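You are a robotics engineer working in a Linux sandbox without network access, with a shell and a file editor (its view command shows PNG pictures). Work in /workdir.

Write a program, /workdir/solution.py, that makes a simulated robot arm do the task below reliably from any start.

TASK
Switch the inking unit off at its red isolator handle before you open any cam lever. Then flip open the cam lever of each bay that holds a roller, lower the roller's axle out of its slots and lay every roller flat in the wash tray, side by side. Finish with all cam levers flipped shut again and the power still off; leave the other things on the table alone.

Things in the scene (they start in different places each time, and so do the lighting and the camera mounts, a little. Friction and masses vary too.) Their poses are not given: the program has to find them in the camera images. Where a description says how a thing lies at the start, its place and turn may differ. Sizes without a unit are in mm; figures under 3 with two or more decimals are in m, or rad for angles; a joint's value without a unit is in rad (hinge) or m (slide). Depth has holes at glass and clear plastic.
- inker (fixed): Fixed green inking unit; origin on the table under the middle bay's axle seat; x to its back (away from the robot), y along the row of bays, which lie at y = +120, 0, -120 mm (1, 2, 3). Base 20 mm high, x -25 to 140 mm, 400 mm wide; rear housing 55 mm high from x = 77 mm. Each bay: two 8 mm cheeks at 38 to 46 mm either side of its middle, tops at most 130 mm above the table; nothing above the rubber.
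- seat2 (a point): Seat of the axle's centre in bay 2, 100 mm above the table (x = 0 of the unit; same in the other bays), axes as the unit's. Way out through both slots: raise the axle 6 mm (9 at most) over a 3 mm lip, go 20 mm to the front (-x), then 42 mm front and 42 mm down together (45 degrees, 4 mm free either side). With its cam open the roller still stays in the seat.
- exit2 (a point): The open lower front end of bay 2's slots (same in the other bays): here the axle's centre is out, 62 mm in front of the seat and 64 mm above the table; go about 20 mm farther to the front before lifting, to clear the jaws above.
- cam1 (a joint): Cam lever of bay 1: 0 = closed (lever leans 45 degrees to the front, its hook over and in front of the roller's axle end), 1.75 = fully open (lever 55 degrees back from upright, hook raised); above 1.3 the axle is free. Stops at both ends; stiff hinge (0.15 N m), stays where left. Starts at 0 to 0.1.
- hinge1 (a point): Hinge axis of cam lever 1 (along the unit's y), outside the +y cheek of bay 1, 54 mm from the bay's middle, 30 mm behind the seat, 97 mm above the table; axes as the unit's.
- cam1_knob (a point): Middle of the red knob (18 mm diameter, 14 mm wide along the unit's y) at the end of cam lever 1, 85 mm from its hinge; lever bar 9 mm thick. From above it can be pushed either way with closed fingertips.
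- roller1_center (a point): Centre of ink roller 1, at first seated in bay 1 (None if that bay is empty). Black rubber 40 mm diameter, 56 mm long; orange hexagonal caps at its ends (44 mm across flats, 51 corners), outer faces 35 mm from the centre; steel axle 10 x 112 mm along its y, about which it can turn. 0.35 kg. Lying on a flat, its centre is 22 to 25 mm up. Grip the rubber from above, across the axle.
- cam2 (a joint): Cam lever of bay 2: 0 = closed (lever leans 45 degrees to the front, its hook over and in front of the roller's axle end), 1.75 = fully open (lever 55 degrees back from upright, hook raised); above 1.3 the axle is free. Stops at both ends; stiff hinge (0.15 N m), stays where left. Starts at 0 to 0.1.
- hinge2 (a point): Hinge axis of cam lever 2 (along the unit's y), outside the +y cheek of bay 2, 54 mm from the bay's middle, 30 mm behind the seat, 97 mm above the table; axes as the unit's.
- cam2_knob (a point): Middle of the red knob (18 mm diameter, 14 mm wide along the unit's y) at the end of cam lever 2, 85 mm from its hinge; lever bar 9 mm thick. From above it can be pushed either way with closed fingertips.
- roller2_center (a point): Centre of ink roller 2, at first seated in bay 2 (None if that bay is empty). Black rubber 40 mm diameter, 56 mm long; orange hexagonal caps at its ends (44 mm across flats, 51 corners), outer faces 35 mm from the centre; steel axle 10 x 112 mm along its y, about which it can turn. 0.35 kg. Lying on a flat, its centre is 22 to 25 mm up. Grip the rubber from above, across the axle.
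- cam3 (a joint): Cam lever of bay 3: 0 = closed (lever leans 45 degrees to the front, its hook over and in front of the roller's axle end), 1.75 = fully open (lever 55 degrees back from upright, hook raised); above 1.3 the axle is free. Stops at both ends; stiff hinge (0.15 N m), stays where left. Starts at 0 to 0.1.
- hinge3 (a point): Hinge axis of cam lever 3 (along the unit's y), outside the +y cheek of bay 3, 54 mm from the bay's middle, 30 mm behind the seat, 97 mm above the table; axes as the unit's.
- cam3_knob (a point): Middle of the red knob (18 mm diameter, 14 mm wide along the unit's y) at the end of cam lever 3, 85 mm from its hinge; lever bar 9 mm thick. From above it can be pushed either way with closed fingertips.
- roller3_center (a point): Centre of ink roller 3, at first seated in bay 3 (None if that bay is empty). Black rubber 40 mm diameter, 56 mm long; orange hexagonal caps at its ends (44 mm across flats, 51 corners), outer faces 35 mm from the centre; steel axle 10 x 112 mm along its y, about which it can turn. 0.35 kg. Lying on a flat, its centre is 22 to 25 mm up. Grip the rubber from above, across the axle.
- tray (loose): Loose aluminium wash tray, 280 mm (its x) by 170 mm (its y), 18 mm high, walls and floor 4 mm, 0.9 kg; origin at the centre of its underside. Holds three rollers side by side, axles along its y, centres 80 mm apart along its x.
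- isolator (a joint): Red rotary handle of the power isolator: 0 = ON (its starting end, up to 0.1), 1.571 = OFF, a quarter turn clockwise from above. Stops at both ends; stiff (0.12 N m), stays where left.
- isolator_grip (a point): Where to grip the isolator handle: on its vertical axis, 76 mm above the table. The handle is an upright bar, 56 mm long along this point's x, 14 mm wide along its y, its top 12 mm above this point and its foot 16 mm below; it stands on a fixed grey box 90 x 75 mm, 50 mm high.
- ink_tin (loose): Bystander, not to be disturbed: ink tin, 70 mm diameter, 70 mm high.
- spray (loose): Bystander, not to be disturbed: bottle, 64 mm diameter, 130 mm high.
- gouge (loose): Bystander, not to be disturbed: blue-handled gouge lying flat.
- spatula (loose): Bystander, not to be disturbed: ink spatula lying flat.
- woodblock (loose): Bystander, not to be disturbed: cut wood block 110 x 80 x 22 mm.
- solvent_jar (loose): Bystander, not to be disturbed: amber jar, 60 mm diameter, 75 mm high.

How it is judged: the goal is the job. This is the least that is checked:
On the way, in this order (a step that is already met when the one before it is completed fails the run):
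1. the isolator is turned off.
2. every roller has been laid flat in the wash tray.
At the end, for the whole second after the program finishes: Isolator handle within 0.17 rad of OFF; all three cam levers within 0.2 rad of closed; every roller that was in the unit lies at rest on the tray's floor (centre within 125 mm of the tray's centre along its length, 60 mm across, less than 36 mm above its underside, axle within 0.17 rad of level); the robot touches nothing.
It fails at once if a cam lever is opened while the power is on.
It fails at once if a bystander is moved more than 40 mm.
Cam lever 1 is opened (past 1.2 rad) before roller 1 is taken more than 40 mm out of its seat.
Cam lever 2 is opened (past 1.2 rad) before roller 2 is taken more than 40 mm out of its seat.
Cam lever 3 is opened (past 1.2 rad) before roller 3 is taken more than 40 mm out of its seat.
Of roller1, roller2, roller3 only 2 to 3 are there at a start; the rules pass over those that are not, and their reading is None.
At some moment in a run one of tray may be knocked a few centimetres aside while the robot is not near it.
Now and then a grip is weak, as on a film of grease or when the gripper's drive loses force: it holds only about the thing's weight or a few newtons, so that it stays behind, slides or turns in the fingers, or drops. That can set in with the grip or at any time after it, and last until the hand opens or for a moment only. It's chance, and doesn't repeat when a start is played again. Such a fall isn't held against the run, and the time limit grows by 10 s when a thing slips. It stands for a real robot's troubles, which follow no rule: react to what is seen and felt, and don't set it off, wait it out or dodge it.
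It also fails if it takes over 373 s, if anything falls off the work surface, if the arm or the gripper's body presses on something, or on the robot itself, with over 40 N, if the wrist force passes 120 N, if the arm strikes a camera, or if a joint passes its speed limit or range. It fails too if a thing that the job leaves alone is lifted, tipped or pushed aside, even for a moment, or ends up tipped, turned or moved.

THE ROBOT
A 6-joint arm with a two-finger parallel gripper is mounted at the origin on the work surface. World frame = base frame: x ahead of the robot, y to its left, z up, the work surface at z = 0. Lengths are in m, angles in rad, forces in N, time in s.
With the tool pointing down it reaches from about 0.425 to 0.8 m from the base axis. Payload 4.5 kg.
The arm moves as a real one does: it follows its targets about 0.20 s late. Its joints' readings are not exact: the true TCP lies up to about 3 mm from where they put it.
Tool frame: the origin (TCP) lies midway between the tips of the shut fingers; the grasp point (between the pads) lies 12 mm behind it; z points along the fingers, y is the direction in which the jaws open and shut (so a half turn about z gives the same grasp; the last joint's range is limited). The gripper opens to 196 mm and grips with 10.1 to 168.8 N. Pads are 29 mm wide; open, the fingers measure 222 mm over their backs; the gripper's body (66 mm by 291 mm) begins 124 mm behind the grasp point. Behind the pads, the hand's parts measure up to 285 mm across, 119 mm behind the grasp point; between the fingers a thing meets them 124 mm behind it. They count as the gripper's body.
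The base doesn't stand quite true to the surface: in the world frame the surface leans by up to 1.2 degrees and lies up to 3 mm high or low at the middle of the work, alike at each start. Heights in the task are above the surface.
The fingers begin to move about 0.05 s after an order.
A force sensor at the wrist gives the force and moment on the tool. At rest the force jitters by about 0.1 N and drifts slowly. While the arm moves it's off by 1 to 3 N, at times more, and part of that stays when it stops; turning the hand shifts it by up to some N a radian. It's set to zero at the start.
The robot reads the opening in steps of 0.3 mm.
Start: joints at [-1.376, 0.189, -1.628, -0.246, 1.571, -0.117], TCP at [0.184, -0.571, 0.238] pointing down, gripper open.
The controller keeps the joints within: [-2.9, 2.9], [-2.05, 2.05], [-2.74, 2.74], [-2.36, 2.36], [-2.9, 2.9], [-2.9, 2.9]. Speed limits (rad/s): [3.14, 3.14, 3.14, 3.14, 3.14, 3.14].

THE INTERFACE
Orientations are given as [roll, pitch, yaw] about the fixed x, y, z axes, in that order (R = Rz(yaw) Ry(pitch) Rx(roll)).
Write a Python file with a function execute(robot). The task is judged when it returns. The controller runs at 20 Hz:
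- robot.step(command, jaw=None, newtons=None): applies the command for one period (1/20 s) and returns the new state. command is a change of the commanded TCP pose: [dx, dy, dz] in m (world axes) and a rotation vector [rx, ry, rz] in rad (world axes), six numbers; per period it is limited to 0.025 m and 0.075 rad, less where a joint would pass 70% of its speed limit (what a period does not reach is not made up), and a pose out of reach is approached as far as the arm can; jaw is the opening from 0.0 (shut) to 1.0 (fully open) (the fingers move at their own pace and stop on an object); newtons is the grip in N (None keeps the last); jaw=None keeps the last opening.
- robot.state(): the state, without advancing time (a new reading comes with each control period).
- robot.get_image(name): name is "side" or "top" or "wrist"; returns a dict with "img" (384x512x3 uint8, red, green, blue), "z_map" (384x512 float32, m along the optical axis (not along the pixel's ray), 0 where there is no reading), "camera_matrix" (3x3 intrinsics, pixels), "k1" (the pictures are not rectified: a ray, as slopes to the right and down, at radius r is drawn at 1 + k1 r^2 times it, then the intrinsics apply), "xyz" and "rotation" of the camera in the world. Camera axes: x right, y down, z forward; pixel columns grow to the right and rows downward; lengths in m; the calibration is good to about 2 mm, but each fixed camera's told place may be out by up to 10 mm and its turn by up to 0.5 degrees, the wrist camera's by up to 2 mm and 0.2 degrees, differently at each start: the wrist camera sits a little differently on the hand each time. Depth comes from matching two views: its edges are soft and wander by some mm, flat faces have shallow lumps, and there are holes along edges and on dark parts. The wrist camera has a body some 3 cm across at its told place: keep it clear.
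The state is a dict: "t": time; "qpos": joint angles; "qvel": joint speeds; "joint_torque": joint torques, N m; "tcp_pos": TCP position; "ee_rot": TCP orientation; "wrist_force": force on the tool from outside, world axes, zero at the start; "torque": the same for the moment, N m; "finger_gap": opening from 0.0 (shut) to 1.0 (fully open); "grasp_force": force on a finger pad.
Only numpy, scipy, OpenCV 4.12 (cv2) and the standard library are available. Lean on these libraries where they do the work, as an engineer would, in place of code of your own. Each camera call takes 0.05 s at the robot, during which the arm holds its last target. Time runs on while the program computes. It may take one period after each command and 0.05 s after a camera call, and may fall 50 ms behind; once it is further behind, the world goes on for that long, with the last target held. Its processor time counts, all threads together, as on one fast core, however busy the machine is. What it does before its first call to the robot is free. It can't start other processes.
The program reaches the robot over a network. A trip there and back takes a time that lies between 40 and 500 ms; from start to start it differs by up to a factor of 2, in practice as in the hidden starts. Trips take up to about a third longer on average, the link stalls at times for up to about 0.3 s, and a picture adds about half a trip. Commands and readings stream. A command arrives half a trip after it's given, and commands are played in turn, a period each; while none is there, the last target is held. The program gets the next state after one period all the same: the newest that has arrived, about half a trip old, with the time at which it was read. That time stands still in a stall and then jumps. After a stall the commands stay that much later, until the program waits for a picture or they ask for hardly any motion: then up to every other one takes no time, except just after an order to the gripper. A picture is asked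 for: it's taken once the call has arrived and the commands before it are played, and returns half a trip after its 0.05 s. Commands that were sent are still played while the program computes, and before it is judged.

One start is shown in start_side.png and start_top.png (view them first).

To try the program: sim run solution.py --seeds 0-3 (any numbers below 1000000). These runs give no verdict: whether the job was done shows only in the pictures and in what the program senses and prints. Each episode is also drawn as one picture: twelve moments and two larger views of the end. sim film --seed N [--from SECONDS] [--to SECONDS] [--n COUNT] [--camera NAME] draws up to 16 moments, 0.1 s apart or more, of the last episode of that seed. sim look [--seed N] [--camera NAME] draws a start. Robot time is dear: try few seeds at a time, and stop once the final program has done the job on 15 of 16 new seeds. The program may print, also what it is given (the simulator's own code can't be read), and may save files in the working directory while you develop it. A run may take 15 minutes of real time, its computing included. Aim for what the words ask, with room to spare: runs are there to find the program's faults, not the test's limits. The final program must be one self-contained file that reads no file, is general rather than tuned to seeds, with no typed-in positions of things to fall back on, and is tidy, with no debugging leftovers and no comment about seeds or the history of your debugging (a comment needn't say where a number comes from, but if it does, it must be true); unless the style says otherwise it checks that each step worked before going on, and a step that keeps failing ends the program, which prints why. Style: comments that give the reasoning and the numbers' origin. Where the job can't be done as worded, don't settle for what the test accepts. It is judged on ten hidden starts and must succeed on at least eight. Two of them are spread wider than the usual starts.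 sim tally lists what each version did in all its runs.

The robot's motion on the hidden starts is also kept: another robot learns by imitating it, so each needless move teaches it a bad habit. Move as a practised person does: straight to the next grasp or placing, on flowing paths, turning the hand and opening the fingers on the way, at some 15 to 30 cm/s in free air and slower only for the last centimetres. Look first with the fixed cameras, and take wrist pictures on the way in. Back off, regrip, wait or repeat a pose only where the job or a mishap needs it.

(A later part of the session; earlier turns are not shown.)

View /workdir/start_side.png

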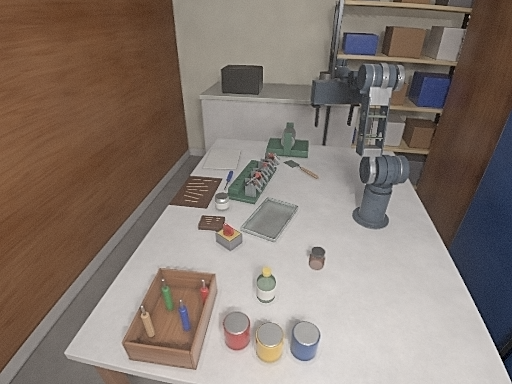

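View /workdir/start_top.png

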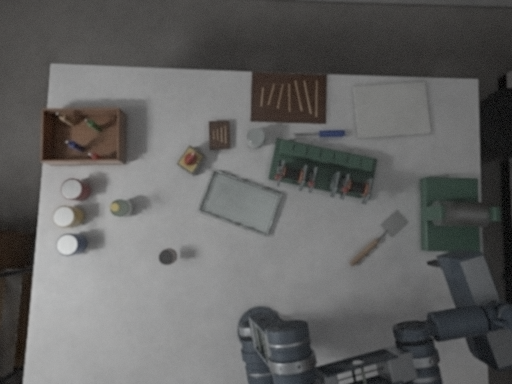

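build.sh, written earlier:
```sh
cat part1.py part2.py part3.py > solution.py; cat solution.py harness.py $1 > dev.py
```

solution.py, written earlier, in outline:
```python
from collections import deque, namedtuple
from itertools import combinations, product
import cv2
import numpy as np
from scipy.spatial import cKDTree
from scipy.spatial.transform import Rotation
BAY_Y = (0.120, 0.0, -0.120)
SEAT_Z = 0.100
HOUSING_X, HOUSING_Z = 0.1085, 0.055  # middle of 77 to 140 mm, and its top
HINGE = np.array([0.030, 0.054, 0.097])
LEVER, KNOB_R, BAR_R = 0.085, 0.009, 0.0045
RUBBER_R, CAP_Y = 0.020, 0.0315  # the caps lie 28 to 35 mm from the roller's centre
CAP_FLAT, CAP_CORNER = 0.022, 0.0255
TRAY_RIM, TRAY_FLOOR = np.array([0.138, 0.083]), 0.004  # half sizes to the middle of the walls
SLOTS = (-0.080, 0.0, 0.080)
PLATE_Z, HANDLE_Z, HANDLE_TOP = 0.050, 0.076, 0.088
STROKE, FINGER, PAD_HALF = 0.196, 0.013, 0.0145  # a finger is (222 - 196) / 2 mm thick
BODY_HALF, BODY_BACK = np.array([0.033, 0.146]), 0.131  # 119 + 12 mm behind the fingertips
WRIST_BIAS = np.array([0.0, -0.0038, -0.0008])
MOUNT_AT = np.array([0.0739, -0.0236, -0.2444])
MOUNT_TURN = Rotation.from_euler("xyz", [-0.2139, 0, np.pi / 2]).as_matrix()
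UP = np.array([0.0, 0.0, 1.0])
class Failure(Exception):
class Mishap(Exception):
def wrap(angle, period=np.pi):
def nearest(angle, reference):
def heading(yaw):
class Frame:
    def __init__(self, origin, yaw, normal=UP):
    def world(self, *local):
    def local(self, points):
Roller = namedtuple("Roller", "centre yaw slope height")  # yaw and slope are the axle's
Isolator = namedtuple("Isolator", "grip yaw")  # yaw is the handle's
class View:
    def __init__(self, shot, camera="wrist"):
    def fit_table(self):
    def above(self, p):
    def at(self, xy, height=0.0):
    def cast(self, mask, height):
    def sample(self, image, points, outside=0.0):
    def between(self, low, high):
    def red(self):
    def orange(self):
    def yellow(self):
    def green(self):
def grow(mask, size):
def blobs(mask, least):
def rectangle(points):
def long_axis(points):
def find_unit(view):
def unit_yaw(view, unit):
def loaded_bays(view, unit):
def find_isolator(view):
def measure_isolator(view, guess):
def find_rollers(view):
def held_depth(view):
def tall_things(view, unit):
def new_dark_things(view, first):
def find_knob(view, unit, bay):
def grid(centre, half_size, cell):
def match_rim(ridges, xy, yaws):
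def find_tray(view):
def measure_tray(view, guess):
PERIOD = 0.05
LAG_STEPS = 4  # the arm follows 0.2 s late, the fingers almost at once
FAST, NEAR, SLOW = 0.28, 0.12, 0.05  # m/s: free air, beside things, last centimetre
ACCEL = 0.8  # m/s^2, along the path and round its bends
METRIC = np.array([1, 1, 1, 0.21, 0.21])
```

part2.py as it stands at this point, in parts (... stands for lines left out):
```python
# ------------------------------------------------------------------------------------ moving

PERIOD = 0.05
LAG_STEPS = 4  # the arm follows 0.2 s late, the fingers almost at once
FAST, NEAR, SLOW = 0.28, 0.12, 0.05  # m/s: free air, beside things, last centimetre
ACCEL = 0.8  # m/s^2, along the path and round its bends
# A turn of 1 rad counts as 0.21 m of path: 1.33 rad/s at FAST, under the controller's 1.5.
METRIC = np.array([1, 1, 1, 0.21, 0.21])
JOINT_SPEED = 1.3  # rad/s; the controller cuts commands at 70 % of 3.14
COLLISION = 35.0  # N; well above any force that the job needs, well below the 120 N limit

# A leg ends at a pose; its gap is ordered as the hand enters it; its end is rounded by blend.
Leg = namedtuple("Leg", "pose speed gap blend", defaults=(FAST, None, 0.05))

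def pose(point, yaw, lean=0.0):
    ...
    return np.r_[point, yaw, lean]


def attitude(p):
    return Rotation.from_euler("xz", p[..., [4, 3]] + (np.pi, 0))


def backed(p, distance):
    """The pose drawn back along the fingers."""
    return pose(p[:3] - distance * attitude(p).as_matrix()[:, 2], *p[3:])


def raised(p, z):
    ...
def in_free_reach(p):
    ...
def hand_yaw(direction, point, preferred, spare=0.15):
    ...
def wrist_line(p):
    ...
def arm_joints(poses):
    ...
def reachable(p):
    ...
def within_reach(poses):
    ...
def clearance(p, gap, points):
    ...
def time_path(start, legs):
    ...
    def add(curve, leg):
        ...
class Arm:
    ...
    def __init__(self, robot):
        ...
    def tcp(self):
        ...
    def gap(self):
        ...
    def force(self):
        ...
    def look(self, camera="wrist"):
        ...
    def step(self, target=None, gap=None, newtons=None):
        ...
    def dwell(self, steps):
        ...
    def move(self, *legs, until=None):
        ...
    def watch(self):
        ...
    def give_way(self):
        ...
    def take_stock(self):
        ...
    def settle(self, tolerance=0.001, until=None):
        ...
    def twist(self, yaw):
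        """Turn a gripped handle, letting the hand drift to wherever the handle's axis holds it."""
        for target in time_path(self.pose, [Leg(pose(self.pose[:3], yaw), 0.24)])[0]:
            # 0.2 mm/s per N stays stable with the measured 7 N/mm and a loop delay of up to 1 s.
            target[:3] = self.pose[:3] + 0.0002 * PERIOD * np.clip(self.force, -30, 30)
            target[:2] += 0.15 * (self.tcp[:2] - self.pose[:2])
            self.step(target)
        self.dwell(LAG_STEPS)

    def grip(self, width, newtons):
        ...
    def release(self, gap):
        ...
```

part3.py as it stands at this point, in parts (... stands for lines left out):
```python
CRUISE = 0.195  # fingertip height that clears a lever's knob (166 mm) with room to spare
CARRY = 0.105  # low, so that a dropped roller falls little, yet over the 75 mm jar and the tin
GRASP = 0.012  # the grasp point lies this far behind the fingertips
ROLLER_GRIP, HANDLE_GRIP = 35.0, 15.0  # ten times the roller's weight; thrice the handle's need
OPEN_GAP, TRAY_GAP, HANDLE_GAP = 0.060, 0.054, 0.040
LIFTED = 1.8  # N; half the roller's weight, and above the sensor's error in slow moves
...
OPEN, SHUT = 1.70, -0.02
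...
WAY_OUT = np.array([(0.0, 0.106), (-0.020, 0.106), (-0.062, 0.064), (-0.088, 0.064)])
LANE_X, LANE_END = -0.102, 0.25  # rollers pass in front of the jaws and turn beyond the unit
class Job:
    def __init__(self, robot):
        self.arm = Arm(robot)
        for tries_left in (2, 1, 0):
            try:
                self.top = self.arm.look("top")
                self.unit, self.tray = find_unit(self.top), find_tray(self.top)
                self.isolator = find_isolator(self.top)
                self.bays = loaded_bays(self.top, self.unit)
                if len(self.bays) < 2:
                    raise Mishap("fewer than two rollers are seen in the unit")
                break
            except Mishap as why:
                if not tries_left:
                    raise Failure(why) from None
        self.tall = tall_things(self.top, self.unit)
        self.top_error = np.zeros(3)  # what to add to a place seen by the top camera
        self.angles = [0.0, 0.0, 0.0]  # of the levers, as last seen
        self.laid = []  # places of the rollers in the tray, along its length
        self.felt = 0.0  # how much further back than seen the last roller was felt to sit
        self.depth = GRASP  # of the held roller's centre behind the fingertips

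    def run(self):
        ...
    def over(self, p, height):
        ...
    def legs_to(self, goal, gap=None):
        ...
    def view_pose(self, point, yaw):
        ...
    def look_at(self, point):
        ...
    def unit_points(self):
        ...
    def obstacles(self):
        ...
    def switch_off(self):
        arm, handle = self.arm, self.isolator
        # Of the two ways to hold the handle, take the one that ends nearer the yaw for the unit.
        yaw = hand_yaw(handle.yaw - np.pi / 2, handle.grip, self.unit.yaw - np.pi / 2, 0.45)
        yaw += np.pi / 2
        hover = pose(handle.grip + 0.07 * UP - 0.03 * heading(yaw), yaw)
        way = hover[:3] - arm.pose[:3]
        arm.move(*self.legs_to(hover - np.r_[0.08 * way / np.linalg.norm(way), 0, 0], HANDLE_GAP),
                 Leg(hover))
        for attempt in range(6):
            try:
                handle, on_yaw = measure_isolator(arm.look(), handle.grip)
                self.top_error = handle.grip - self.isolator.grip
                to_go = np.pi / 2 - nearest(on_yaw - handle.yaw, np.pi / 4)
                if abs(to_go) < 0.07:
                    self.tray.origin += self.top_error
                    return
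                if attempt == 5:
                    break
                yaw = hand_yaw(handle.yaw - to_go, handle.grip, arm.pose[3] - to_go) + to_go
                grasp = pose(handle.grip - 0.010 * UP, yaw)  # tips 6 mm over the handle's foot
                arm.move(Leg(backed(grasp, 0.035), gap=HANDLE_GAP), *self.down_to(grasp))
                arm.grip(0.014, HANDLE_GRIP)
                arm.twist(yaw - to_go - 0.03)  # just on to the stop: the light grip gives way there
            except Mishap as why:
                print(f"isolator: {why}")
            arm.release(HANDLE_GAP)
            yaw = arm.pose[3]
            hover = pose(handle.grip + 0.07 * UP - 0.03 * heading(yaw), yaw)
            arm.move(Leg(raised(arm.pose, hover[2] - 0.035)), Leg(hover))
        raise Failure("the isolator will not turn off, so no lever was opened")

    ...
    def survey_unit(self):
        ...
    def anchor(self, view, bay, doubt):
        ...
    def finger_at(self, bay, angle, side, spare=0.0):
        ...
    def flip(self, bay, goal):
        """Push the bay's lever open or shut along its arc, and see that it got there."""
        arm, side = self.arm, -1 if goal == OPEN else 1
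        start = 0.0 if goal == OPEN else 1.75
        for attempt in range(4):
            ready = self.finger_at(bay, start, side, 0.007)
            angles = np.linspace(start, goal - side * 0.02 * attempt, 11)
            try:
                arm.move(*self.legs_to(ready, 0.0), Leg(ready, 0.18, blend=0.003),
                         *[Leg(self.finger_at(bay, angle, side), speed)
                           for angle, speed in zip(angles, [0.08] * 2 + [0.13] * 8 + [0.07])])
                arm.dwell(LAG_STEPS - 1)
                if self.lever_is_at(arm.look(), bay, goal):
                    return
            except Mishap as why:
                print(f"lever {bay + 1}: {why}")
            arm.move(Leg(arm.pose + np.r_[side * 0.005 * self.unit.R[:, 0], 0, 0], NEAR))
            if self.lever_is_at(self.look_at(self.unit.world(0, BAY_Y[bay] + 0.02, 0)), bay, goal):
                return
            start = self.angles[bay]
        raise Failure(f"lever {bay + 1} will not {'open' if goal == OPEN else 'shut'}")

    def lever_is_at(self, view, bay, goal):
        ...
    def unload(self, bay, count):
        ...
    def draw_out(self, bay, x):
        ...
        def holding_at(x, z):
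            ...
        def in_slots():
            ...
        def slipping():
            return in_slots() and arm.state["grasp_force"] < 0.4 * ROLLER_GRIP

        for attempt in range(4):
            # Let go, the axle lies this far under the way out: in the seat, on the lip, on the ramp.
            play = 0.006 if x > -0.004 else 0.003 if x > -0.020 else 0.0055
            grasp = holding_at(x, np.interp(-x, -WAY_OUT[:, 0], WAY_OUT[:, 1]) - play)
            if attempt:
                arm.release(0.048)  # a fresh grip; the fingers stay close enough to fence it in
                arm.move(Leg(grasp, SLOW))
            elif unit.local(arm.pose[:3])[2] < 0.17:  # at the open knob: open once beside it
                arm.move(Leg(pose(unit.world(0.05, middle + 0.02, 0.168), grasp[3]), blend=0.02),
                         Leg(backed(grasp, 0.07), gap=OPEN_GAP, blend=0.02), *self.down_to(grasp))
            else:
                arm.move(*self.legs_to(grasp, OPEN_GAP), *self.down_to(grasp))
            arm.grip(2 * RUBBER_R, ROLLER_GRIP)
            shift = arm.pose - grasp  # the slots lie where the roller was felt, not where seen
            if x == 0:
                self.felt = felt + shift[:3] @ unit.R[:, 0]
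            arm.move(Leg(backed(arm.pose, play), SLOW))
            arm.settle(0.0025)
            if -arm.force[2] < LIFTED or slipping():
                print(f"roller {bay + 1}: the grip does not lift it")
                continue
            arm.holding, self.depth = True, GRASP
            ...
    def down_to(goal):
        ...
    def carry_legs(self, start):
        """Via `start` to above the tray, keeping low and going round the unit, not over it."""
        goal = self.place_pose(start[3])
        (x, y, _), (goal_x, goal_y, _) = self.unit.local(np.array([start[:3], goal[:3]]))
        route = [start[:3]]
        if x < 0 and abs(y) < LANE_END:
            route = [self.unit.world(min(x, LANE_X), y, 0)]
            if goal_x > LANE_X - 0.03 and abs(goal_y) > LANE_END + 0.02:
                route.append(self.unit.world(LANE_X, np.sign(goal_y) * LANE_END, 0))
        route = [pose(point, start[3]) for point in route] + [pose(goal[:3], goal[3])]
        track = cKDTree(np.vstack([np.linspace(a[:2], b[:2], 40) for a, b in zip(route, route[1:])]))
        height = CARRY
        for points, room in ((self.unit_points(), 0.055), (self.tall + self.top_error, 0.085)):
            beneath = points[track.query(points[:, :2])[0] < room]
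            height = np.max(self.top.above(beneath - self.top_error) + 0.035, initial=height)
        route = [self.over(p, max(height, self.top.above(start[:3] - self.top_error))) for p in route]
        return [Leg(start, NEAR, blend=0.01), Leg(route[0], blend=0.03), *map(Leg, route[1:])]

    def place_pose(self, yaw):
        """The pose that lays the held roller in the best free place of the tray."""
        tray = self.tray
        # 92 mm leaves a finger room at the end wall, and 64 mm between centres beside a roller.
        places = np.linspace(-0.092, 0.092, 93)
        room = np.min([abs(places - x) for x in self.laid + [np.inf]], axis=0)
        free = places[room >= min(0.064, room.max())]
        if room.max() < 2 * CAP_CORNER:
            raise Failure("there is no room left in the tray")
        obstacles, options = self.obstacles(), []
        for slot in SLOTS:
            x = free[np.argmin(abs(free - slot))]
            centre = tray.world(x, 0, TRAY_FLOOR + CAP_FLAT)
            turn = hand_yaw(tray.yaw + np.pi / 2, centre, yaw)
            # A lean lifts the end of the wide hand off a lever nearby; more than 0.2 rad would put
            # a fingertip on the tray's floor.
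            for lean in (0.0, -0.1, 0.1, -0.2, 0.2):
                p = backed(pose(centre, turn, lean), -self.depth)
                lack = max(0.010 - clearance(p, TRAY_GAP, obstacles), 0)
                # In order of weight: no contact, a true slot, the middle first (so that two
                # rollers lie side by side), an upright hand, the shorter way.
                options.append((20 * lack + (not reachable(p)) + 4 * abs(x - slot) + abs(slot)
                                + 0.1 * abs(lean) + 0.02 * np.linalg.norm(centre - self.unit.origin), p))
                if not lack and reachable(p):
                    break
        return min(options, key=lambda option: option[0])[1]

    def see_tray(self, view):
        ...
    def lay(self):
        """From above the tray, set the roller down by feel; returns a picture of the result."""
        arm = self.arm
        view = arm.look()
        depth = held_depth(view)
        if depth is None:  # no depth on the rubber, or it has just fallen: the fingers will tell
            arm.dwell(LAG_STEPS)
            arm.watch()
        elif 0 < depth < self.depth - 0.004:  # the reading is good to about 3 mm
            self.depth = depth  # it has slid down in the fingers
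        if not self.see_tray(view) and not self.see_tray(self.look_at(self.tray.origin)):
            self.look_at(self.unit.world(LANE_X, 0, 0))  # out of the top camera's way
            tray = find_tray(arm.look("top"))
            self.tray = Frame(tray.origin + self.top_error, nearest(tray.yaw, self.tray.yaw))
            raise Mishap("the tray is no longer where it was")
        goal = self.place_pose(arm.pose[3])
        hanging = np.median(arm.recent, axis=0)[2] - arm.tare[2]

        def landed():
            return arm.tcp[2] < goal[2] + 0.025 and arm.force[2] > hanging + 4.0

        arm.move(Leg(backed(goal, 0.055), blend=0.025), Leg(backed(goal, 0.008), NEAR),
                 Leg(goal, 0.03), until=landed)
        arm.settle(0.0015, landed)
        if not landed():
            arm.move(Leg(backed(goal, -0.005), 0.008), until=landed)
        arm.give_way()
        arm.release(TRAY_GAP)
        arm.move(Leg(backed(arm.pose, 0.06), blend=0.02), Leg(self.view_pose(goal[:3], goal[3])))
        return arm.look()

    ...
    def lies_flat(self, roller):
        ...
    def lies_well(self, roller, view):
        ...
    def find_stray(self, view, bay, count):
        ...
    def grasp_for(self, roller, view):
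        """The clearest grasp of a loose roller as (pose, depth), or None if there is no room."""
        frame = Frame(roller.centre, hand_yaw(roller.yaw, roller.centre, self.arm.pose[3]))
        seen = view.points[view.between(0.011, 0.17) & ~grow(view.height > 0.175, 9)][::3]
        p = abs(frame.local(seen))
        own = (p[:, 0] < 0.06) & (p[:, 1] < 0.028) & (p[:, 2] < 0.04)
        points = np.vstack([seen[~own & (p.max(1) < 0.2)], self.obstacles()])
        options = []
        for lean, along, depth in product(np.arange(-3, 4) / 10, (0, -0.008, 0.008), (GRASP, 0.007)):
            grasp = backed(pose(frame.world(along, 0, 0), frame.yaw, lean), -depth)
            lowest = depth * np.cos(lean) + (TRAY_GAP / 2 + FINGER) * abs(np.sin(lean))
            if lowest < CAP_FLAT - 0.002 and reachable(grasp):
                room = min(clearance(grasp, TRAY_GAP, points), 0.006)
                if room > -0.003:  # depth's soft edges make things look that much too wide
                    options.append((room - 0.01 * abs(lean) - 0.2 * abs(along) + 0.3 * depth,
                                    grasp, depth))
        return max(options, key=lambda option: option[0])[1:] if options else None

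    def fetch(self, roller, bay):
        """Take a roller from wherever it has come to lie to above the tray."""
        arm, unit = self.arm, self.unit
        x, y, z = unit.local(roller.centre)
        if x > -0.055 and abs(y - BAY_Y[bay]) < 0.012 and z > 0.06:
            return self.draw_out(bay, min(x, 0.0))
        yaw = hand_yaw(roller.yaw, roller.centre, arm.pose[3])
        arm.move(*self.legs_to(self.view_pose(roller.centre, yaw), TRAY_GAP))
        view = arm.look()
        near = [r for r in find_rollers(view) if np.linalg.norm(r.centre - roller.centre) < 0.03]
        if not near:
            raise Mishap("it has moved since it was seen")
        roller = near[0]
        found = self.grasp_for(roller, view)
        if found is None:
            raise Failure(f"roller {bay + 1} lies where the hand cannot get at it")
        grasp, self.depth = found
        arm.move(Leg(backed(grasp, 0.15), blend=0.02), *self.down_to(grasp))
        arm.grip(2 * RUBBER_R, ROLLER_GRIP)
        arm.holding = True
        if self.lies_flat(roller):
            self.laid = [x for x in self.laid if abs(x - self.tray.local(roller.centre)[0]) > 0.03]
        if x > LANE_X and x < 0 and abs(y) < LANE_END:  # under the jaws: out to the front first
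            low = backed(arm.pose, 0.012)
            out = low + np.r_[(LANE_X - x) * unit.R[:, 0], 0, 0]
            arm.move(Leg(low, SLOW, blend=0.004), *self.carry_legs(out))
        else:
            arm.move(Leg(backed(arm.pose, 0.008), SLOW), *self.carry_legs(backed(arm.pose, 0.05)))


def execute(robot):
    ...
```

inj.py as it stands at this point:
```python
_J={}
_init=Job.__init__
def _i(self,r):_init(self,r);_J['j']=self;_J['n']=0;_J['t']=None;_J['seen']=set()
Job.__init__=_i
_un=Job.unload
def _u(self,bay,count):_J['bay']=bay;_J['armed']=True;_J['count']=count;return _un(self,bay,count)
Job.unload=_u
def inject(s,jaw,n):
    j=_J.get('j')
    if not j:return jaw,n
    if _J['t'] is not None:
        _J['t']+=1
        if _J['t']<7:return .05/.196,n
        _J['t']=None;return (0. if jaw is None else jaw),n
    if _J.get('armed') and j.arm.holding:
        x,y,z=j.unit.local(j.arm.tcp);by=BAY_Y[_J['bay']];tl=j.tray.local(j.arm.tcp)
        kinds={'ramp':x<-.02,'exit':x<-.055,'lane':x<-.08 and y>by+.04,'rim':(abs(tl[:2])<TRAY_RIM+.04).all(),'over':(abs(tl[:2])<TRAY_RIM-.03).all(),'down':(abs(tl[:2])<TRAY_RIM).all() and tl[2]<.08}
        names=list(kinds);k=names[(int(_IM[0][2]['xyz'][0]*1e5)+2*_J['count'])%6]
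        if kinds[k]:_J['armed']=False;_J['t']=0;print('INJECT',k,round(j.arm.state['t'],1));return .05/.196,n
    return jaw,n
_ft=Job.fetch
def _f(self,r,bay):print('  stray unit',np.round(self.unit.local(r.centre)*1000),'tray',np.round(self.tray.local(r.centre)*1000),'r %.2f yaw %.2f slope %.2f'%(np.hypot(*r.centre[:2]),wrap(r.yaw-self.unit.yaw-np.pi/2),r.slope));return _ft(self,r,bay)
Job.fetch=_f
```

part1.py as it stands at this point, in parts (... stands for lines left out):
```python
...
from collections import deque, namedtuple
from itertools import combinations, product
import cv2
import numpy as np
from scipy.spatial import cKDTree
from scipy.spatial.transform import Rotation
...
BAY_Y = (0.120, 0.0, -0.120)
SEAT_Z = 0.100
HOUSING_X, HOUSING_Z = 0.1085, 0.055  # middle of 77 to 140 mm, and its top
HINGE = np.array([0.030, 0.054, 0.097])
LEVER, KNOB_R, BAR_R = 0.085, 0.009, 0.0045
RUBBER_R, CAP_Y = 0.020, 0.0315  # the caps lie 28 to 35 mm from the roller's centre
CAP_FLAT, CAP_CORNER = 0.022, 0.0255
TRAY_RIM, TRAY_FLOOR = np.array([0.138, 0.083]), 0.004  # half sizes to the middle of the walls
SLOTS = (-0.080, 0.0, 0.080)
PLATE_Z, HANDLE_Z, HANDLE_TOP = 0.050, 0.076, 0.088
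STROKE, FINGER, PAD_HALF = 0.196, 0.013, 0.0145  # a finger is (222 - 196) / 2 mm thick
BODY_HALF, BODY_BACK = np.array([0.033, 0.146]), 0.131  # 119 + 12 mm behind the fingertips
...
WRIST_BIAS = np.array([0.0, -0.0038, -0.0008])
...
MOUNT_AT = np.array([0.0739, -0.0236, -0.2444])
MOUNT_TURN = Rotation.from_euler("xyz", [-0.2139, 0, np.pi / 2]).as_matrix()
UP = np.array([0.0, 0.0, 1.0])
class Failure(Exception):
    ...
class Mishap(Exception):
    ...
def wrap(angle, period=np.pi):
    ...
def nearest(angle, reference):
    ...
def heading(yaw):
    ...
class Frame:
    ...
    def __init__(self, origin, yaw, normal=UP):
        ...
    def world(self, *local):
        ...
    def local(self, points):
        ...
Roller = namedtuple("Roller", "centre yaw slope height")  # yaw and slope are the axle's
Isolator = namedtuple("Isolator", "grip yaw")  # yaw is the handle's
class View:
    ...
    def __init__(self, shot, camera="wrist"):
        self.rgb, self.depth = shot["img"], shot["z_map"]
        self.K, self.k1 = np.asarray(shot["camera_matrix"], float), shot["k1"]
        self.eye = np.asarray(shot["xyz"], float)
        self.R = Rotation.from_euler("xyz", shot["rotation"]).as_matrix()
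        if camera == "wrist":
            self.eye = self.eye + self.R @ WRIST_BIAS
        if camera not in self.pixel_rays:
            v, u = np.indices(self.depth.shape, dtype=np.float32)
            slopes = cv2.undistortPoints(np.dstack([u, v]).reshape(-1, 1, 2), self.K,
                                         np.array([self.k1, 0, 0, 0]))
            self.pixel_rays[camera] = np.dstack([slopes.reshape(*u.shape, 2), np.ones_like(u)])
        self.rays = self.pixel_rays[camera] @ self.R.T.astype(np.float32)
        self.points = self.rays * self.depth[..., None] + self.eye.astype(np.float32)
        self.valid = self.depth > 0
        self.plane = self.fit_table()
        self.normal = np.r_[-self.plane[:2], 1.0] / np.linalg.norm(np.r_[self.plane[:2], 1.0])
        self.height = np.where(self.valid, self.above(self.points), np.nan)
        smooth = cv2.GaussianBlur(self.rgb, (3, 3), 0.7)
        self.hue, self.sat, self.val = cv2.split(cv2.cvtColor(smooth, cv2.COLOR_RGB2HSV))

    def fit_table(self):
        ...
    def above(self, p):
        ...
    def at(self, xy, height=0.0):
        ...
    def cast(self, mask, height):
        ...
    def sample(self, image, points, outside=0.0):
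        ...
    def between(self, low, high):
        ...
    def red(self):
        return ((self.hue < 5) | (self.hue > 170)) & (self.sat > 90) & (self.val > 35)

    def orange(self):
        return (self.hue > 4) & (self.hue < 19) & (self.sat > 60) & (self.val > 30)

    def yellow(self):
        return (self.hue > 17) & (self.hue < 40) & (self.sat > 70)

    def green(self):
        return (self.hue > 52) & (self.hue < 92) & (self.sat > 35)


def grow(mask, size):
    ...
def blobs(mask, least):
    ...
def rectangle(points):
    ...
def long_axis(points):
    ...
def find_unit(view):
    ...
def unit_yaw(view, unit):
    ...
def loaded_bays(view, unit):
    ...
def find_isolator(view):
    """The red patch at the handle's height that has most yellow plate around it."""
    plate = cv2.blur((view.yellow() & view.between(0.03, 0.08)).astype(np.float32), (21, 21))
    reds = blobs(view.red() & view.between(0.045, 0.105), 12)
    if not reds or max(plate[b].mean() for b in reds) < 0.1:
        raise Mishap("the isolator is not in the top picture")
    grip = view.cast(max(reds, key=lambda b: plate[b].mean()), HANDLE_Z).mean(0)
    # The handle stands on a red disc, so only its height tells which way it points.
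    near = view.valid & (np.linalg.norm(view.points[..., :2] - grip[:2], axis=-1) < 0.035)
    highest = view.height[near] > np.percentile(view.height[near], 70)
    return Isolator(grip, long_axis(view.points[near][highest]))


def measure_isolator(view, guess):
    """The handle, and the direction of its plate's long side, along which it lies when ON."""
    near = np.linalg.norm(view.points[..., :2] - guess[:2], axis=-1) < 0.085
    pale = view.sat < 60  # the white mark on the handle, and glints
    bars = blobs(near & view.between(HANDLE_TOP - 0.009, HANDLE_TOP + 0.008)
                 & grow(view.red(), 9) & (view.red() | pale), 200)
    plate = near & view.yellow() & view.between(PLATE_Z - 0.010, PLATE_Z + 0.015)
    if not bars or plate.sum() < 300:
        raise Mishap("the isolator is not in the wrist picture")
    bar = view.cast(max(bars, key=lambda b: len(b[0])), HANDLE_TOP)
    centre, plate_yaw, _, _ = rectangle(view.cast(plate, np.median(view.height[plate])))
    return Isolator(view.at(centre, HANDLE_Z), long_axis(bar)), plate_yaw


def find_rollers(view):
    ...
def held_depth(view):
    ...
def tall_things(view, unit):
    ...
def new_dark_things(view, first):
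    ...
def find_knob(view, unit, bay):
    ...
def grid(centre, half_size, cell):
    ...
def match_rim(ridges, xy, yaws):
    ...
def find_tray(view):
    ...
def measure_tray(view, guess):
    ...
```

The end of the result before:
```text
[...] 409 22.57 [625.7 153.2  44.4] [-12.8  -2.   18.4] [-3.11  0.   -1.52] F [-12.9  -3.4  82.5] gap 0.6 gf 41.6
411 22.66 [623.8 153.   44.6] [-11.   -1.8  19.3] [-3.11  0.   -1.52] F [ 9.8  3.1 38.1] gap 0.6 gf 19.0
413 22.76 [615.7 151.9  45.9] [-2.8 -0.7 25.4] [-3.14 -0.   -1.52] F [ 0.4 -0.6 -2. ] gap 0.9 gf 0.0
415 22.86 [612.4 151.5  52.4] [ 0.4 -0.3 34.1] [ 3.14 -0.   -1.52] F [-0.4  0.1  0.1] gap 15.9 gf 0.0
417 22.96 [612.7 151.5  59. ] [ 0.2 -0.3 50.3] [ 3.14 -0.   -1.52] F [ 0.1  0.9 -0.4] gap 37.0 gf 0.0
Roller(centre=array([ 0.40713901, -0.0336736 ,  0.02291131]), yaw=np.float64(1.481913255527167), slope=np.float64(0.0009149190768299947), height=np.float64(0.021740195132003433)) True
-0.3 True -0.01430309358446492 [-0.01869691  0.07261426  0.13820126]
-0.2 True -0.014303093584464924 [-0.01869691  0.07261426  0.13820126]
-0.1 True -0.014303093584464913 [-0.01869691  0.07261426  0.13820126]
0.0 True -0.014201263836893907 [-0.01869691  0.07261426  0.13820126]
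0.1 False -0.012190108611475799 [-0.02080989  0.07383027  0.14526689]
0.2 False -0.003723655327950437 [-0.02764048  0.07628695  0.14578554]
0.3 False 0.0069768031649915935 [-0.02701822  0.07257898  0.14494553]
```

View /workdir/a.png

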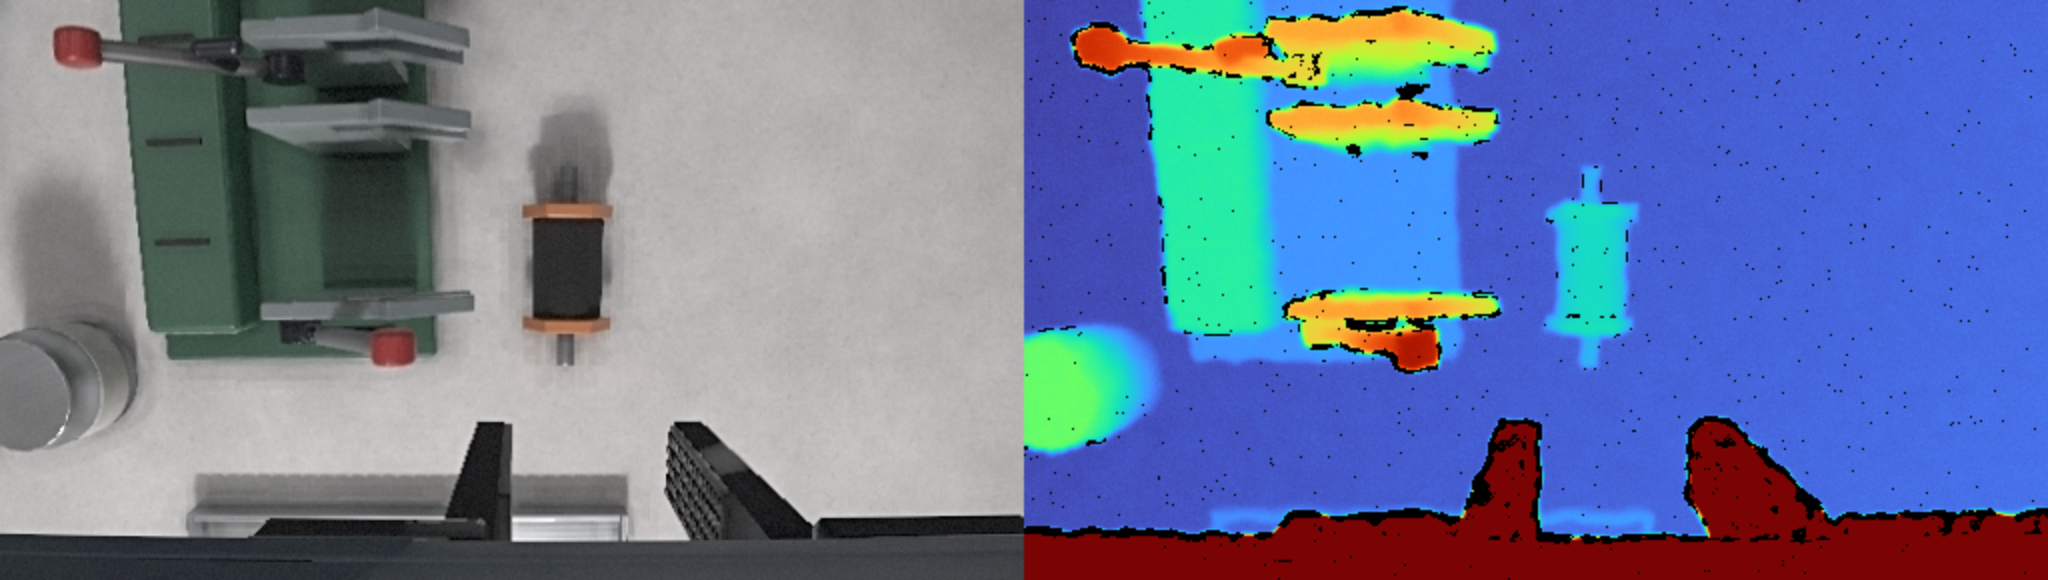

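```bash
cd /workdir; python - <<'E'
s=open('part2.py').read()
a=s.index('def pose(');b=s.index('def backed(')
s=s[:a]+'''def pose(point, yaw, lean=0.0, tilt=0.0):
    """The fingertips' place, and the hand's turn, lean (about a held axle) and tilt (along it)."""
    return np.r_[point, yaw, lean, tilt]


def attitude(p):
    return Rotation.from_euler("yxz", p[..., [5, 4, 3]] + (0, np.pi, 0))


def shifted(p, offset):
    return pose(p[:3] + offset, *p[3:])


'''+s[b:]
s=s.replace("return pose(p[:3] - distance * attitude(p).as_matrix()[:, 2], *p[3:])","return shifted(p, -distance * attitude(p).apply(UP))").replace("[1, 1, 1, 0.21, 0.21]","[1, 1, 1, 0.21, 0.21, 0.21]")
s=s.replace("            target[:2] += 0.15 * (self.tcp[:2] - self.pose[:2])\n","").replace("letting the hand drift to wherever the handle's axis holds it","yielding to the side force if the hand is off its axis")
open('part2.py','w').write(s)
s=open('part3.py').read()
s=s.replace("hover - np.r_[0.08 * way / np.linalg.norm(way), 0, 0]","shifted(hover, -0.08 * way / np.linalg.norm(way))")
s=s.replace("arm.pose + np.r_[side * 0.005 * self.unit.R[:, 0], 0, 0]","shifted(arm.pose, side * 0.005 * self.unit.R[:, 0])")
s=s.replace("low + np.r_[(LANE_X - x) * unit.R[:, 0], 0, 0]","shifted(low, (LANE_X - x) * unit.R[:, 0])")
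assert "0, 0]" not in s.replace("0.0, 0.0]","")
s=s.replace("        self.depth = GRASP  # of the held roller's centre behind the fingertips\n","        self.depth = GRASP  # of the held roller's centre behind the fingertips\n        self.tilt = 0.0  # of the hand when the held roller is level\n")
s=s.replace("arm.holding, self.depth = True, GRASP","arm.holding, self.depth, self.tilt = True, GRASP, 0.0")
s=s.replace("[pose(point, start[3]) for point in route] + [pose(goal[:3], goal[3])]","[pose(point, start[3], 0, self.tilt) for point in route]\n        route.append(pose(goal[:3], goal[3], 0, self.tilt))")
s=s.replace("pose(centre, turn, lean), -self.depth","pose(centre, turn, lean, self.tilt), -self.depth")
a=s.index("        for lean, along, depth in product");b=s.index("        return max(options")
s=s[:a]+'''        for lean, tilt, along, depth in product(np.arange(-3, 4) / 10, np.arange(-2, 3) * 0.15,
                                                (0, -0.008, 0.008), (GRASP, 0.007)):
            lowest = (depth * np.cos(lean) + (TRAY_GAP / 2 + FINGER) * abs(np.sin(lean))
                      + PAD_HALF * abs(np.sin(tilt)))
            grasp = backed(pose(frame.world(along, 0, 0), frame.yaw, lean, tilt), -depth)
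            if lowest < CAP_FLAT - 0.002 and reachable(grasp):
                room = min(clearance(grasp, TRAY_GAP, points), 0.006)
                if room > -0.003:  # depth's soft edges make things look that much too wide
                    plain = 0.3 * depth - 0.01 * abs(lean) - 0.02 * abs(tilt) - 0.2 * abs(along)
                    options.append((room + plain, grasp, depth))
'''+s[b:]
s=s.replace("        grasp, self.depth = found\n","        grasp, self.depth = found\n        self.tilt = grasp[5]\n")
s=s.replace("        roller = near[0]\n","        roller = near[0]\n        x, y, _ = unit.local(roller.centre)\n")
s=s.replace("            low = backed(arm.pose, 0.012)","            low = shifted(arm.pose, 0.012 * UP)")
open('part3.py','w').write(s)
s=open('inj.py').read().replace("(0. if jaw","(.028/.196 if jaw")
s+='''
_gf=Job.grasp_for
def _g(self,r,v):
    o=_gf(self,r,v);print('  grasp',o and (o[0][4:].round(2),o[1]));return o
Job.grasp_for=_g
'''
open('inj.py','w').write(s)
E
sh build.sh inj.py; python -c "
from solution import *
p,o=time_path(pose([.36,0,.012],-1.5,-.1,.3),[Leg(pose([.36,0,.2],-1.5)),Leg(pose([.8,0.2,.1],1),NEAR)]);print(attitude(pose([0,0,0],-1.2)).as_euler('xyz'))" && sim run dev.py --seeds 2,6,7,13,17
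```

```text
[ 3.14159265  0.         -1.2       ]
seed 2: ran (63.09 s, 0.11 s of it while the program computed)
  peaks (forces smoothed over 0.04 s; joint_speed as a share of its limit): {'wrist_N': 17.48, 'joint_speed': 0.39}
  printed:
    INJECT ramp 18.7
    roller 1: the roller slipped out of the fingers
      stray unit [-67. 132.  21.] tray [ 60. 246.  23.] r 0.45 yaw 0.23 slope -0.00
      grasp (array([0.2, 0. ]), 0.007)
    INJECT lane 43.4
    roller 2: the roller slipped out of the fingers
      stray unit [-108.  143.   21.] tray [ 99. 240.  23.] r 0.41 yaw -0.06 slope -0.02
      grasp (array([ 0.  , -0.15]), 0.012)
    Done: power off, rollers in the tray, levers shut.
    key 39364
    L1=1.59 laid[] d4.3 laid[5.0] L1=0.07 L2=1.59 laid[5.0] d9.6 laid[10.0, 79.0] L2=0.05
    {'switch_off': 4, 'grip': 11, 'twist': 10, 'release': 18, 'survey_unit': 3, 'flip': 6, 'draw_out': 4, 'place_pose': 12, 'fetch': 4, 'lever_is_at': 3}
seed 6: ran (77.41 s, 0.06 s of it while the program computed)
  peaks (forces smoothed over 0.04 s; joint_speed as a share of its limit): {'wrist_N': 15.17, 'joint_speed': 0.38}
  printed:
    INJECT ramp 17.6
    roller 1: the roller slipped out of the fingers
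      stray unit [-71. 131.  21.] tray [-204. -240.   19.] r 0.47 yaw 0.05 slope -0.02
      grasp (array([0.1, 0. ]), 0.012)
    INJECT lane 41.5
    roller 2: the roller slipped out of the fingers
      stray unit [-104.  123.   21.] tray [-246. -283.   24.] r 0.44 yaw -0.02 slope 0.00
      grasp (array([0., 0.]), 0.012)
    INJECT over 67.8
    roller 3: the roller slipped out of the fingers
    Done: power off, rollers in the tray, levers shut.
    key 41596
    L1=1.57 laid[] d10.6 laid[-1.0] L1=0.06 L2=1.59 laid[-1.0] d10.8 laid[-4.0, -80.0] L2=0.06 L3=1.59 d0.0 laid[83.0, -3.0, -81.0] L3=0.03
    {'switch_off': 4, 'grip': 9, 'twist': 16, 'release': 9, 'survey_unit': 4, 'flip': 5, 'draw_out': 3, 'place_pose': 9, 'fetch': 3, 'lay': 2, 'lever_is_at': 3}
seed 7: ran (68.83 s, 0.05 s of it while the program computed)
  peaks (forces smoothed over 0.04 s; joint_speed as a share of its limit): {'wrist_N': 28.8, 'joint_speed': 0.4}
  printed:
    INJECT ramp 20.4
    INJECT lane 40.0
    roller 2: the roller slipped out of the fingers
      stray unit [-129.  110.   21.] tray [-216. -167.   23.] r 0.48 yaw 0.37 slope -0.01
      grasp (array([0.3, 0. ]), 0.007)
    INJECT over 66.6
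    Stopped: there is no room left in the tray.
    key 37420
    L1=1.57 d4.4 laid[3.0] L1=0.05 L2=1.61 laid[3.0] d4.5 laid[3.0, -85.0] L2=0.05 L3=1.62 d0.0
    {'switch_off': 5, 'grip': 14, 'twist': 28, 'release': 19, 'survey_unit': 4, 'flip': 5, 'draw_out': 3, 'place_pose': 13, 'fetch': 3, 'lay': 1}
seed 13: ran (2.33 s, 0.06 s of it while the program computed)
  peaks (forces smoothed over 0.04 s; joint_speed as a share of its limit): {'wrist_N': 0.03, 'joint_speed': 0.0}
  printed:
    Stopped: the isolator is not in the top picture.
    key 41501
    
    {}
seed 17: ran (2.21 s, 0.05 s of it while the program computed)
  peaks (forces smoothed over 0.04 s; joint_speed as a share of its limit): {'wrist_N': 0.03, 'joint_speed': 0.0}
  printed:
    Stopped: the isolator is not in the top picture.
    key 41627
    
    {}
seed 2 drawn, picture: /workdir/pics/film_38_2.png
seed 6 drawn, picture: /workdir/pics/film_38_6.png
seed 7 drawn, picture: /workdir/pics/film_38_7.png
5 run
```

```bash
cd /workdir; cat > tops.py <<'E'
from solution import *
import pickle,glob
def tops():
    for f in sorted(glob.glob('data/run*')):yield f[-9:-4],pickle.load(open(f,'rb'))[1][0][2]
E
python - <<'E'
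from tops import *
ims=[]
for k,sh in tops():
    v=View(sh,'top');plate = cv2.blur((v.yellow() & v.between(0.03, 0.08)).astype(np.float32), (21, 21))
    reds = blobs(v.red() & v.between(0.045, 0.105), 12)
    print(k,sorted([(round(float(plate[b].mean()),2),len(b[0])) for b in reds])[::-1][:3])
    b=max(reds,key=lambda b:plate[b].mean());r,c=int(b[0].mean()),int(b[1].mean());sl=np.s_[r-20:r+20,c-20:c+20]
    o=np.zeros_like(v.rgb);o[v.red()]=(0,0,255);o[v.yellow()]=(0,255,255)
    ring=v.between(.04,.065)[sl]&~v.red()[sl];print('    ',np.percentile(v.hue[sl][ring],[25,50,75]),np.percentile(v.sat[sl][ring],[25,50,75,90]),np.percentile(v.sat[b],[50]))
    ims.append(np.vstack([v.rgb[sl][...,::-1],o[sl]]))
cv2.imwrite('a.png',cv2.resize(np.hstack(ims),None,fx=5,fy=5,interpolation=0))
E
```

View /workdir/a.png

```text
37420 [(0.19, 49), (0.0, 12)]
     [16. 20. 23.] [ 65.   79.5 100.  130.4] [147.]
37859 [(0.23, 46), (0.0, 21)]
     [19. 25. 28.] [ 43.    73.    98.25 124.9 ] [133.]
38048 [(0.18, 46), (0.0, 25), (0.0, 14)]
     [15. 19. 21.] [ 64.    80.   104.25 130.6 ] [138.]
39050 [(0.21, 39), (0.0, 19)]
     [16. 20. 22.] [ 68.   83.  102.5 138.6] [135.]
39364 [(0.2, 42)]
     [15. 20. 22.] [ 63.   80.  101.5 124. ] [126.]
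40082 [(0.21, 42), (0.0, 34)]
     [19. 23. 25.] [ 59.25  73.    91.   112.3 ] [144.5]
40620 [(0.16, 43), (0.0, 17)]
     [15. 19. 21.] [ 63.   80.  101.  143.2] [128.]
41501 [(0.08, 46)]
     [17. 21. 23.] [47.  63.5 80.  98. ] [108.5]
41596 [(0.1, 44), (0.0, 34)]
     [17. 21. 23.] [53. 66. 80. 94.] [106.]
41627 [(0.06, 45), (0.0, 12)]
     [16. 20. 23.] [41.5 58.  76.  90. ] [103.]
```

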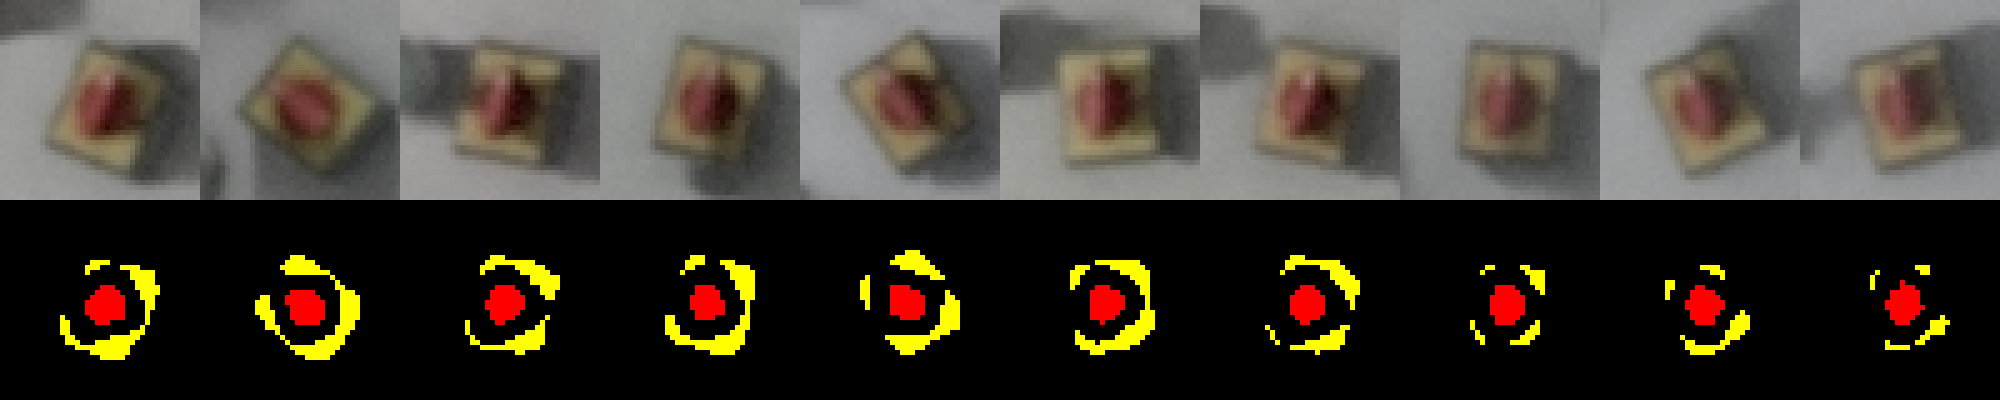

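```bash
cd /workdir; python - <<'E'
s=open('part1.py').read()
s=s.replace('''        smooth = cv2.GaussianBlur(self.rgb, (3, 3), 0.7)
''','''        # The lighting changes from start to start; scale the colours so that the table is one grey.
        table = np.median(self.rgb[::5, ::5][abs(self.height[::5, ::5]) < 0.005], axis=0)
        self.rgb = cv2.transform(self.rgb, np.diag(TABLE_GREY / table))
        smooth = cv2.GaussianBlur(self.rgb, (3, 3), 0.7)
''').replace("UP = np","TABLE_GREY = 150.0\nUP = np",1)
s=s.replace("(self.sat > 90) & (self.val > 35)","(self.sat > 55) & (self.val > 30)").replace("(self.sat > 60) & (self.val > 30)","(self.sat > 48) & (self.val > 30)").replace("(self.hue > 17) & (self.hue < 40) & (self.sat > 70)","(self.hue > 14) & (self.hue < 40) & (self.sat > 35)").replace("(self.hue > 52) & (self.hue < 92) & (self.sat > 35)","(self.hue > 48) & (self.hue < 95) & (self.sat > 22)")
s=s.replace("pale = view.sat < 60  # the white mark on the handle, and glints","pale = view.sat <= 55  # the white mark on the handle, and glints")
s=s.replace("max(plate[b].mean() for b in reds) < 0.1:","max(plate[b].mean() for b in reds) < 0.12:")
open('part1.py','w').write(s)
s=open('part3.py').read()
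s=s.replace('''            arm.dwell(LAG_STEPS)
            arm.watch()''','''            arm.dwell(2 * LAG_STEPS)
            arm.watch()''')
open('part3.py','w').write(s)
E
sh build.sh; cat > stress.py <<'E'
from solution import *
import pickle,glob,sys
np.set_printoptions(suppress=True,precision=2,linewidth=190)
rng=np.random.default_rng(0)
def deg(sh,k):
    if k==0:return sh
    a=sh['img'].astype(float);g=a.mean(-1,keepdims=True);s,gain,add=[(.7,(1,1,1),0),(.85,(.6,.55,.48),0),(.85,(1.05,1.15,1.25),10)][k-1]
    return {**sh,'img':np.clip((g+s*(a-g))*gain+add+rng.normal(0,2,a.shape),0,255).astype('u1')}
for f in sorted(glob.glob('data/run*')):
    L,I,M=pickle.load(open(f,'rb'));print('==',f[-9:-4]);base=None
    for k in range(4):
        try:
            v=View(deg(I[0][2],k),'top');u=find_unit(v);i=find_isolator(v);t=find_tray(v);bays=loaded_bays(v,u)
            plate = cv2.blur((v.yellow() & v.between(0.03, 0.08)).astype(np.float32), (21, 21));sc=sorted([round(float(plate[b].mean()),2) for b in blobs(v.red() & v.between(0.045, 0.105), 12)])[::-1][:2]
            o=np.r_[u.origin[:2],u.yaw,i.grip[:2],t.origin[:2],t.yaw];R=[];iso=[];K=[]
            if k==0:u0=u;i0=i
            for n,x in enumerate(I[1:]):
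                if x[1]!='wrist':continue
                w=View(deg(x[2],k))
                if n<2:h,on=measure_isolator(w,i0.grip);iso+=[*h.grip[:2],wrap(on-h.yaw,2*np.pi)%np.pi]
                else:R.append(find_rollers(w));K+=[find_knob(w,u0,b) or -9 for b in range(3)]
            if k==0:base=(o,R,iso,K);print('  base',bays,sc,sum(map(len,R)),np.array(iso));continue
            e=[min([np.linalg.norm(r.centre-q.centre) for q in B] or [9]) for A,B in zip(base[1],R) for r in A]
            print('  ',k,bays,sc,'top',np.round(abs(o-base[0]).max(),3),'rollers',sum(map(len,R)),'miss',sum(x>.01 for x in e),'err',np.round(max([x for x in e if x<.01] or [0])*1000,1),'iso',abs(np.subtract(iso,base[2]))*1000,'knob',np.round(sorted(abs(np.subtract(K,base[3])))[-2:],2))
        except Exception as e:print('  ',k,repr(e))
E
python stress.py
```

```text
== 37420
  base [0, 1, 2] [0.41, 0.0] 11 [0.55 0.43 0.03 0.55 0.43 1.56]
   1 [0, 1, 2] [0.37, 0.0] top 0.002 rollers 11 miss 0 err 0.9 iso [ 0.44  0.4  17.87  0.21  0.05  8.5 ] knob [0. 0.]
   2 [0, 1, 2] [0.37, 0.0] top 0.002 rollers 11 miss 0 err 0.4 iso [ 0.5   0.02  0.52  0.06  0.18 13.11] knob [0. 0.]
   3 [0, 1, 2] [0.4, 0.0] top 0.003 rollers 11 miss 0 err 0.6 iso [0.03 0.05 0.54 0.32 0.07 8.6 ] knob [0. 0.]
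== 37859
  base [0, 1, 2] [0.42, 0.0] 14 [0.42 0.5  0.1  0.42 0.5  1.55]
   1 [0, 1, 2] [0.37, 0.0] top 0.001 rollers 14 miss 0 err 0.9 iso [ 0.05  0.1   1.13  0.21  0.03 23.55] knob [0. 0.]
   2 [0, 1, 2] [0.41, 0.0] top 0.001 rollers 14 miss 0 err 0.6 iso [0.04 0.13 3.86 0.15 0.05 2.28] knob [0. 0.]
   3 [0, 1, 2] [0.4, 0.0] top 0.001 rollers 14 miss 0 err 0.8 iso [0.04 0.19 2.76 0.15 0.04 2.03] knob [0. 0.]
== 38048
  base [1, 2] [0.44, 0.0] 10 [0.42 0.46 0.06 0.41 0.46 1.57]
   1 [1, 2] [0.42, 0.0] top 0.001 rollers 10 miss 0 err 1.5 iso [0.06 0.05 3.3  0.2  0.1  8.26] knob [0. 0.]
   2 [1, 2] [0.43, 0.02] top 0.001 rollers 10 miss 0 err 1.3 iso [0.06 0.22 9.22 0.19 0.37 7.47] knob [0. 0.]
   3 [1, 2] [0.4, 0.0] top 0.002 rollers 8 miss 2 err 2.2 iso [0.11 0.01 0.06 0.14 0.11 1.66] knob [0. 0.]
== 39050
  base [0, 1, 2] [0.43, 0.01] 14 [0.54 0.36 0.05 0.54 0.36 1.57]
   1 [0, 1, 2] [0.38, 0.0] top 0.003 rollers 14 miss 0 err 1.6 iso [0.08 0.71 3.82 0.24 0.34 2.1 ] knob [0. 0.]
   2 [0, 1, 2] [0.43, 0.03] top 0.001 rollers 14 miss 0 err 1.5 iso [0.43 0.56 0.63 0.18 1.1  7.45] knob [0. 0.]
   3 [0, 1, 2] [0.43, 0.0] top 0.002 rollers 12 miss 2 err 0.7 iso [0.04 0.18 2.87 0.04 0.08 8.34] knob [0.   0.01]
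== 39364
  base [0, 1] [0.44, 0.0] 10 [0.52 0.4  0.04 0.52 0.4  1.56]
   1 [0, 1] [0.41, 0.0] top 0.005 rollers 10 miss 0 err 0.5 iso [0.03 0.01 2.75 0.02 0.1  7.04] knob [0.01 0.01]
   2 [0, 1] [0.44, 0.02] top 0.005 rollers 10 miss 0 err 0.3 iso [0.19 0.16 4.32 0.06 0.11 8.07] knob [0. 0.]
   3 [0, 1] [0.43, 0.0] top 0.001 rollers 10 miss 0 err 0.8 iso [0.08 0.03 1.72 0.04 0.04 6.53] knob [0.   0.01]
== 40082
  base [1, 2] [0.47, 0.0] 7 [0.4  0.48 0.07 0.4  0.48 1.56]
   1 [1, 2] [0.38, 0.0] top 0.001 rollers 7 miss 0 err 1.1 iso [0.11 0.09 2.99 0.09 0.14 1.94] knob [0. 0.]
   2 [1, 2] [0.41, 0.0] top 0.001 rollers 7 miss 0 err 0.8 iso [0.11 0.28 3.11 0.14 0.04 2.18] knob [0. 0.]
   3 [1, 2] [0.43, 0.0] top 0.001 rollers 7 miss 0 err 1.1 iso [0.06 0.01 3.79 0.11 0.03 6.73] knob [0. 0.]
== 40620
  base [0, 1, 2] [0.4, 0.0] 12 [0.42 0.41 0.09 0.42 0.41 1.56]
   1 [0, 1, 2] [0.35, 0.0] top 0.002 rollers 12 miss 0 err 0.7 iso [0.13 0.17 2.62 0.13 0.15 6.21] knob [0. 0.]
   2 [0, 1, 2] [0.37, 0.0] top 0.005 rollers 12 miss 0 err 0.4 iso [0.02 0.01 6.89 0.03 0.05 7.75] knob [0. 0.]
   3 [0, 1, 2] [0.34, 0.0] top 0.002 rollers 12 miss 0 err 0.5 iso [0.11 0.01 1.46 0.11 0.32 7.54] knob [0. 0.]
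== 41501
  base [0, 1] [0.43, 0.0] 0 []
   1 [0, 1] [0.32, 0.0] top 0.004 rollers 0 miss 0 err 0 iso [] knob []
   2 [0, 1] [0.34, 0.0] top 0.005 rollers 0 miss 0 err 0 iso [] knob []
   3 [0, 1] [0.38, 0.0] top 0.004 rollers 0 miss 0 err 0 iso [] knob []
== 41596
  base [0, 1, 2] [0.45, 0.0] 15 [0.44 0.37 0.08 0.44 0.37 1.55]
   1 [0, 1, 2] [0.34, 0.0] top 0.001 rollers 15 miss 0 err 0.8 iso [ 0.09  0.06  0.8   0.14  0.3  12.9 ] knob [0.   0.01]
   2 [0, 1, 2] [0.37, 0.01] top 0.003 rollers 15 miss 0 err 0.5 iso [ 0.06  0.09 10.22  0.    0.04  4.3 ] knob [0.   0.01]
   3 [0, 1, 2] [0.4, 0.0] top 0.001 rollers 15 miss 0 err 0.9 iso [0.05 0.07 1.19 0.08 0.01 7.86] knob [0.   0.01]
== 41627
  base [1, 2] [0.39, 0.0] 0 []
   1 [1, 2] [0.33, 0.0] top 0.002 rollers 0 miss 0 err 0 iso [] knob []
   2 [1, 2] [0.33, 0.01] top 0.003 rollers 0 miss 0 err 0 iso [] knob []
   3 [1, 2] [0.33, 0.0] top 0.001 rollers 0 miss 0 err 0 iso [] knob []
```

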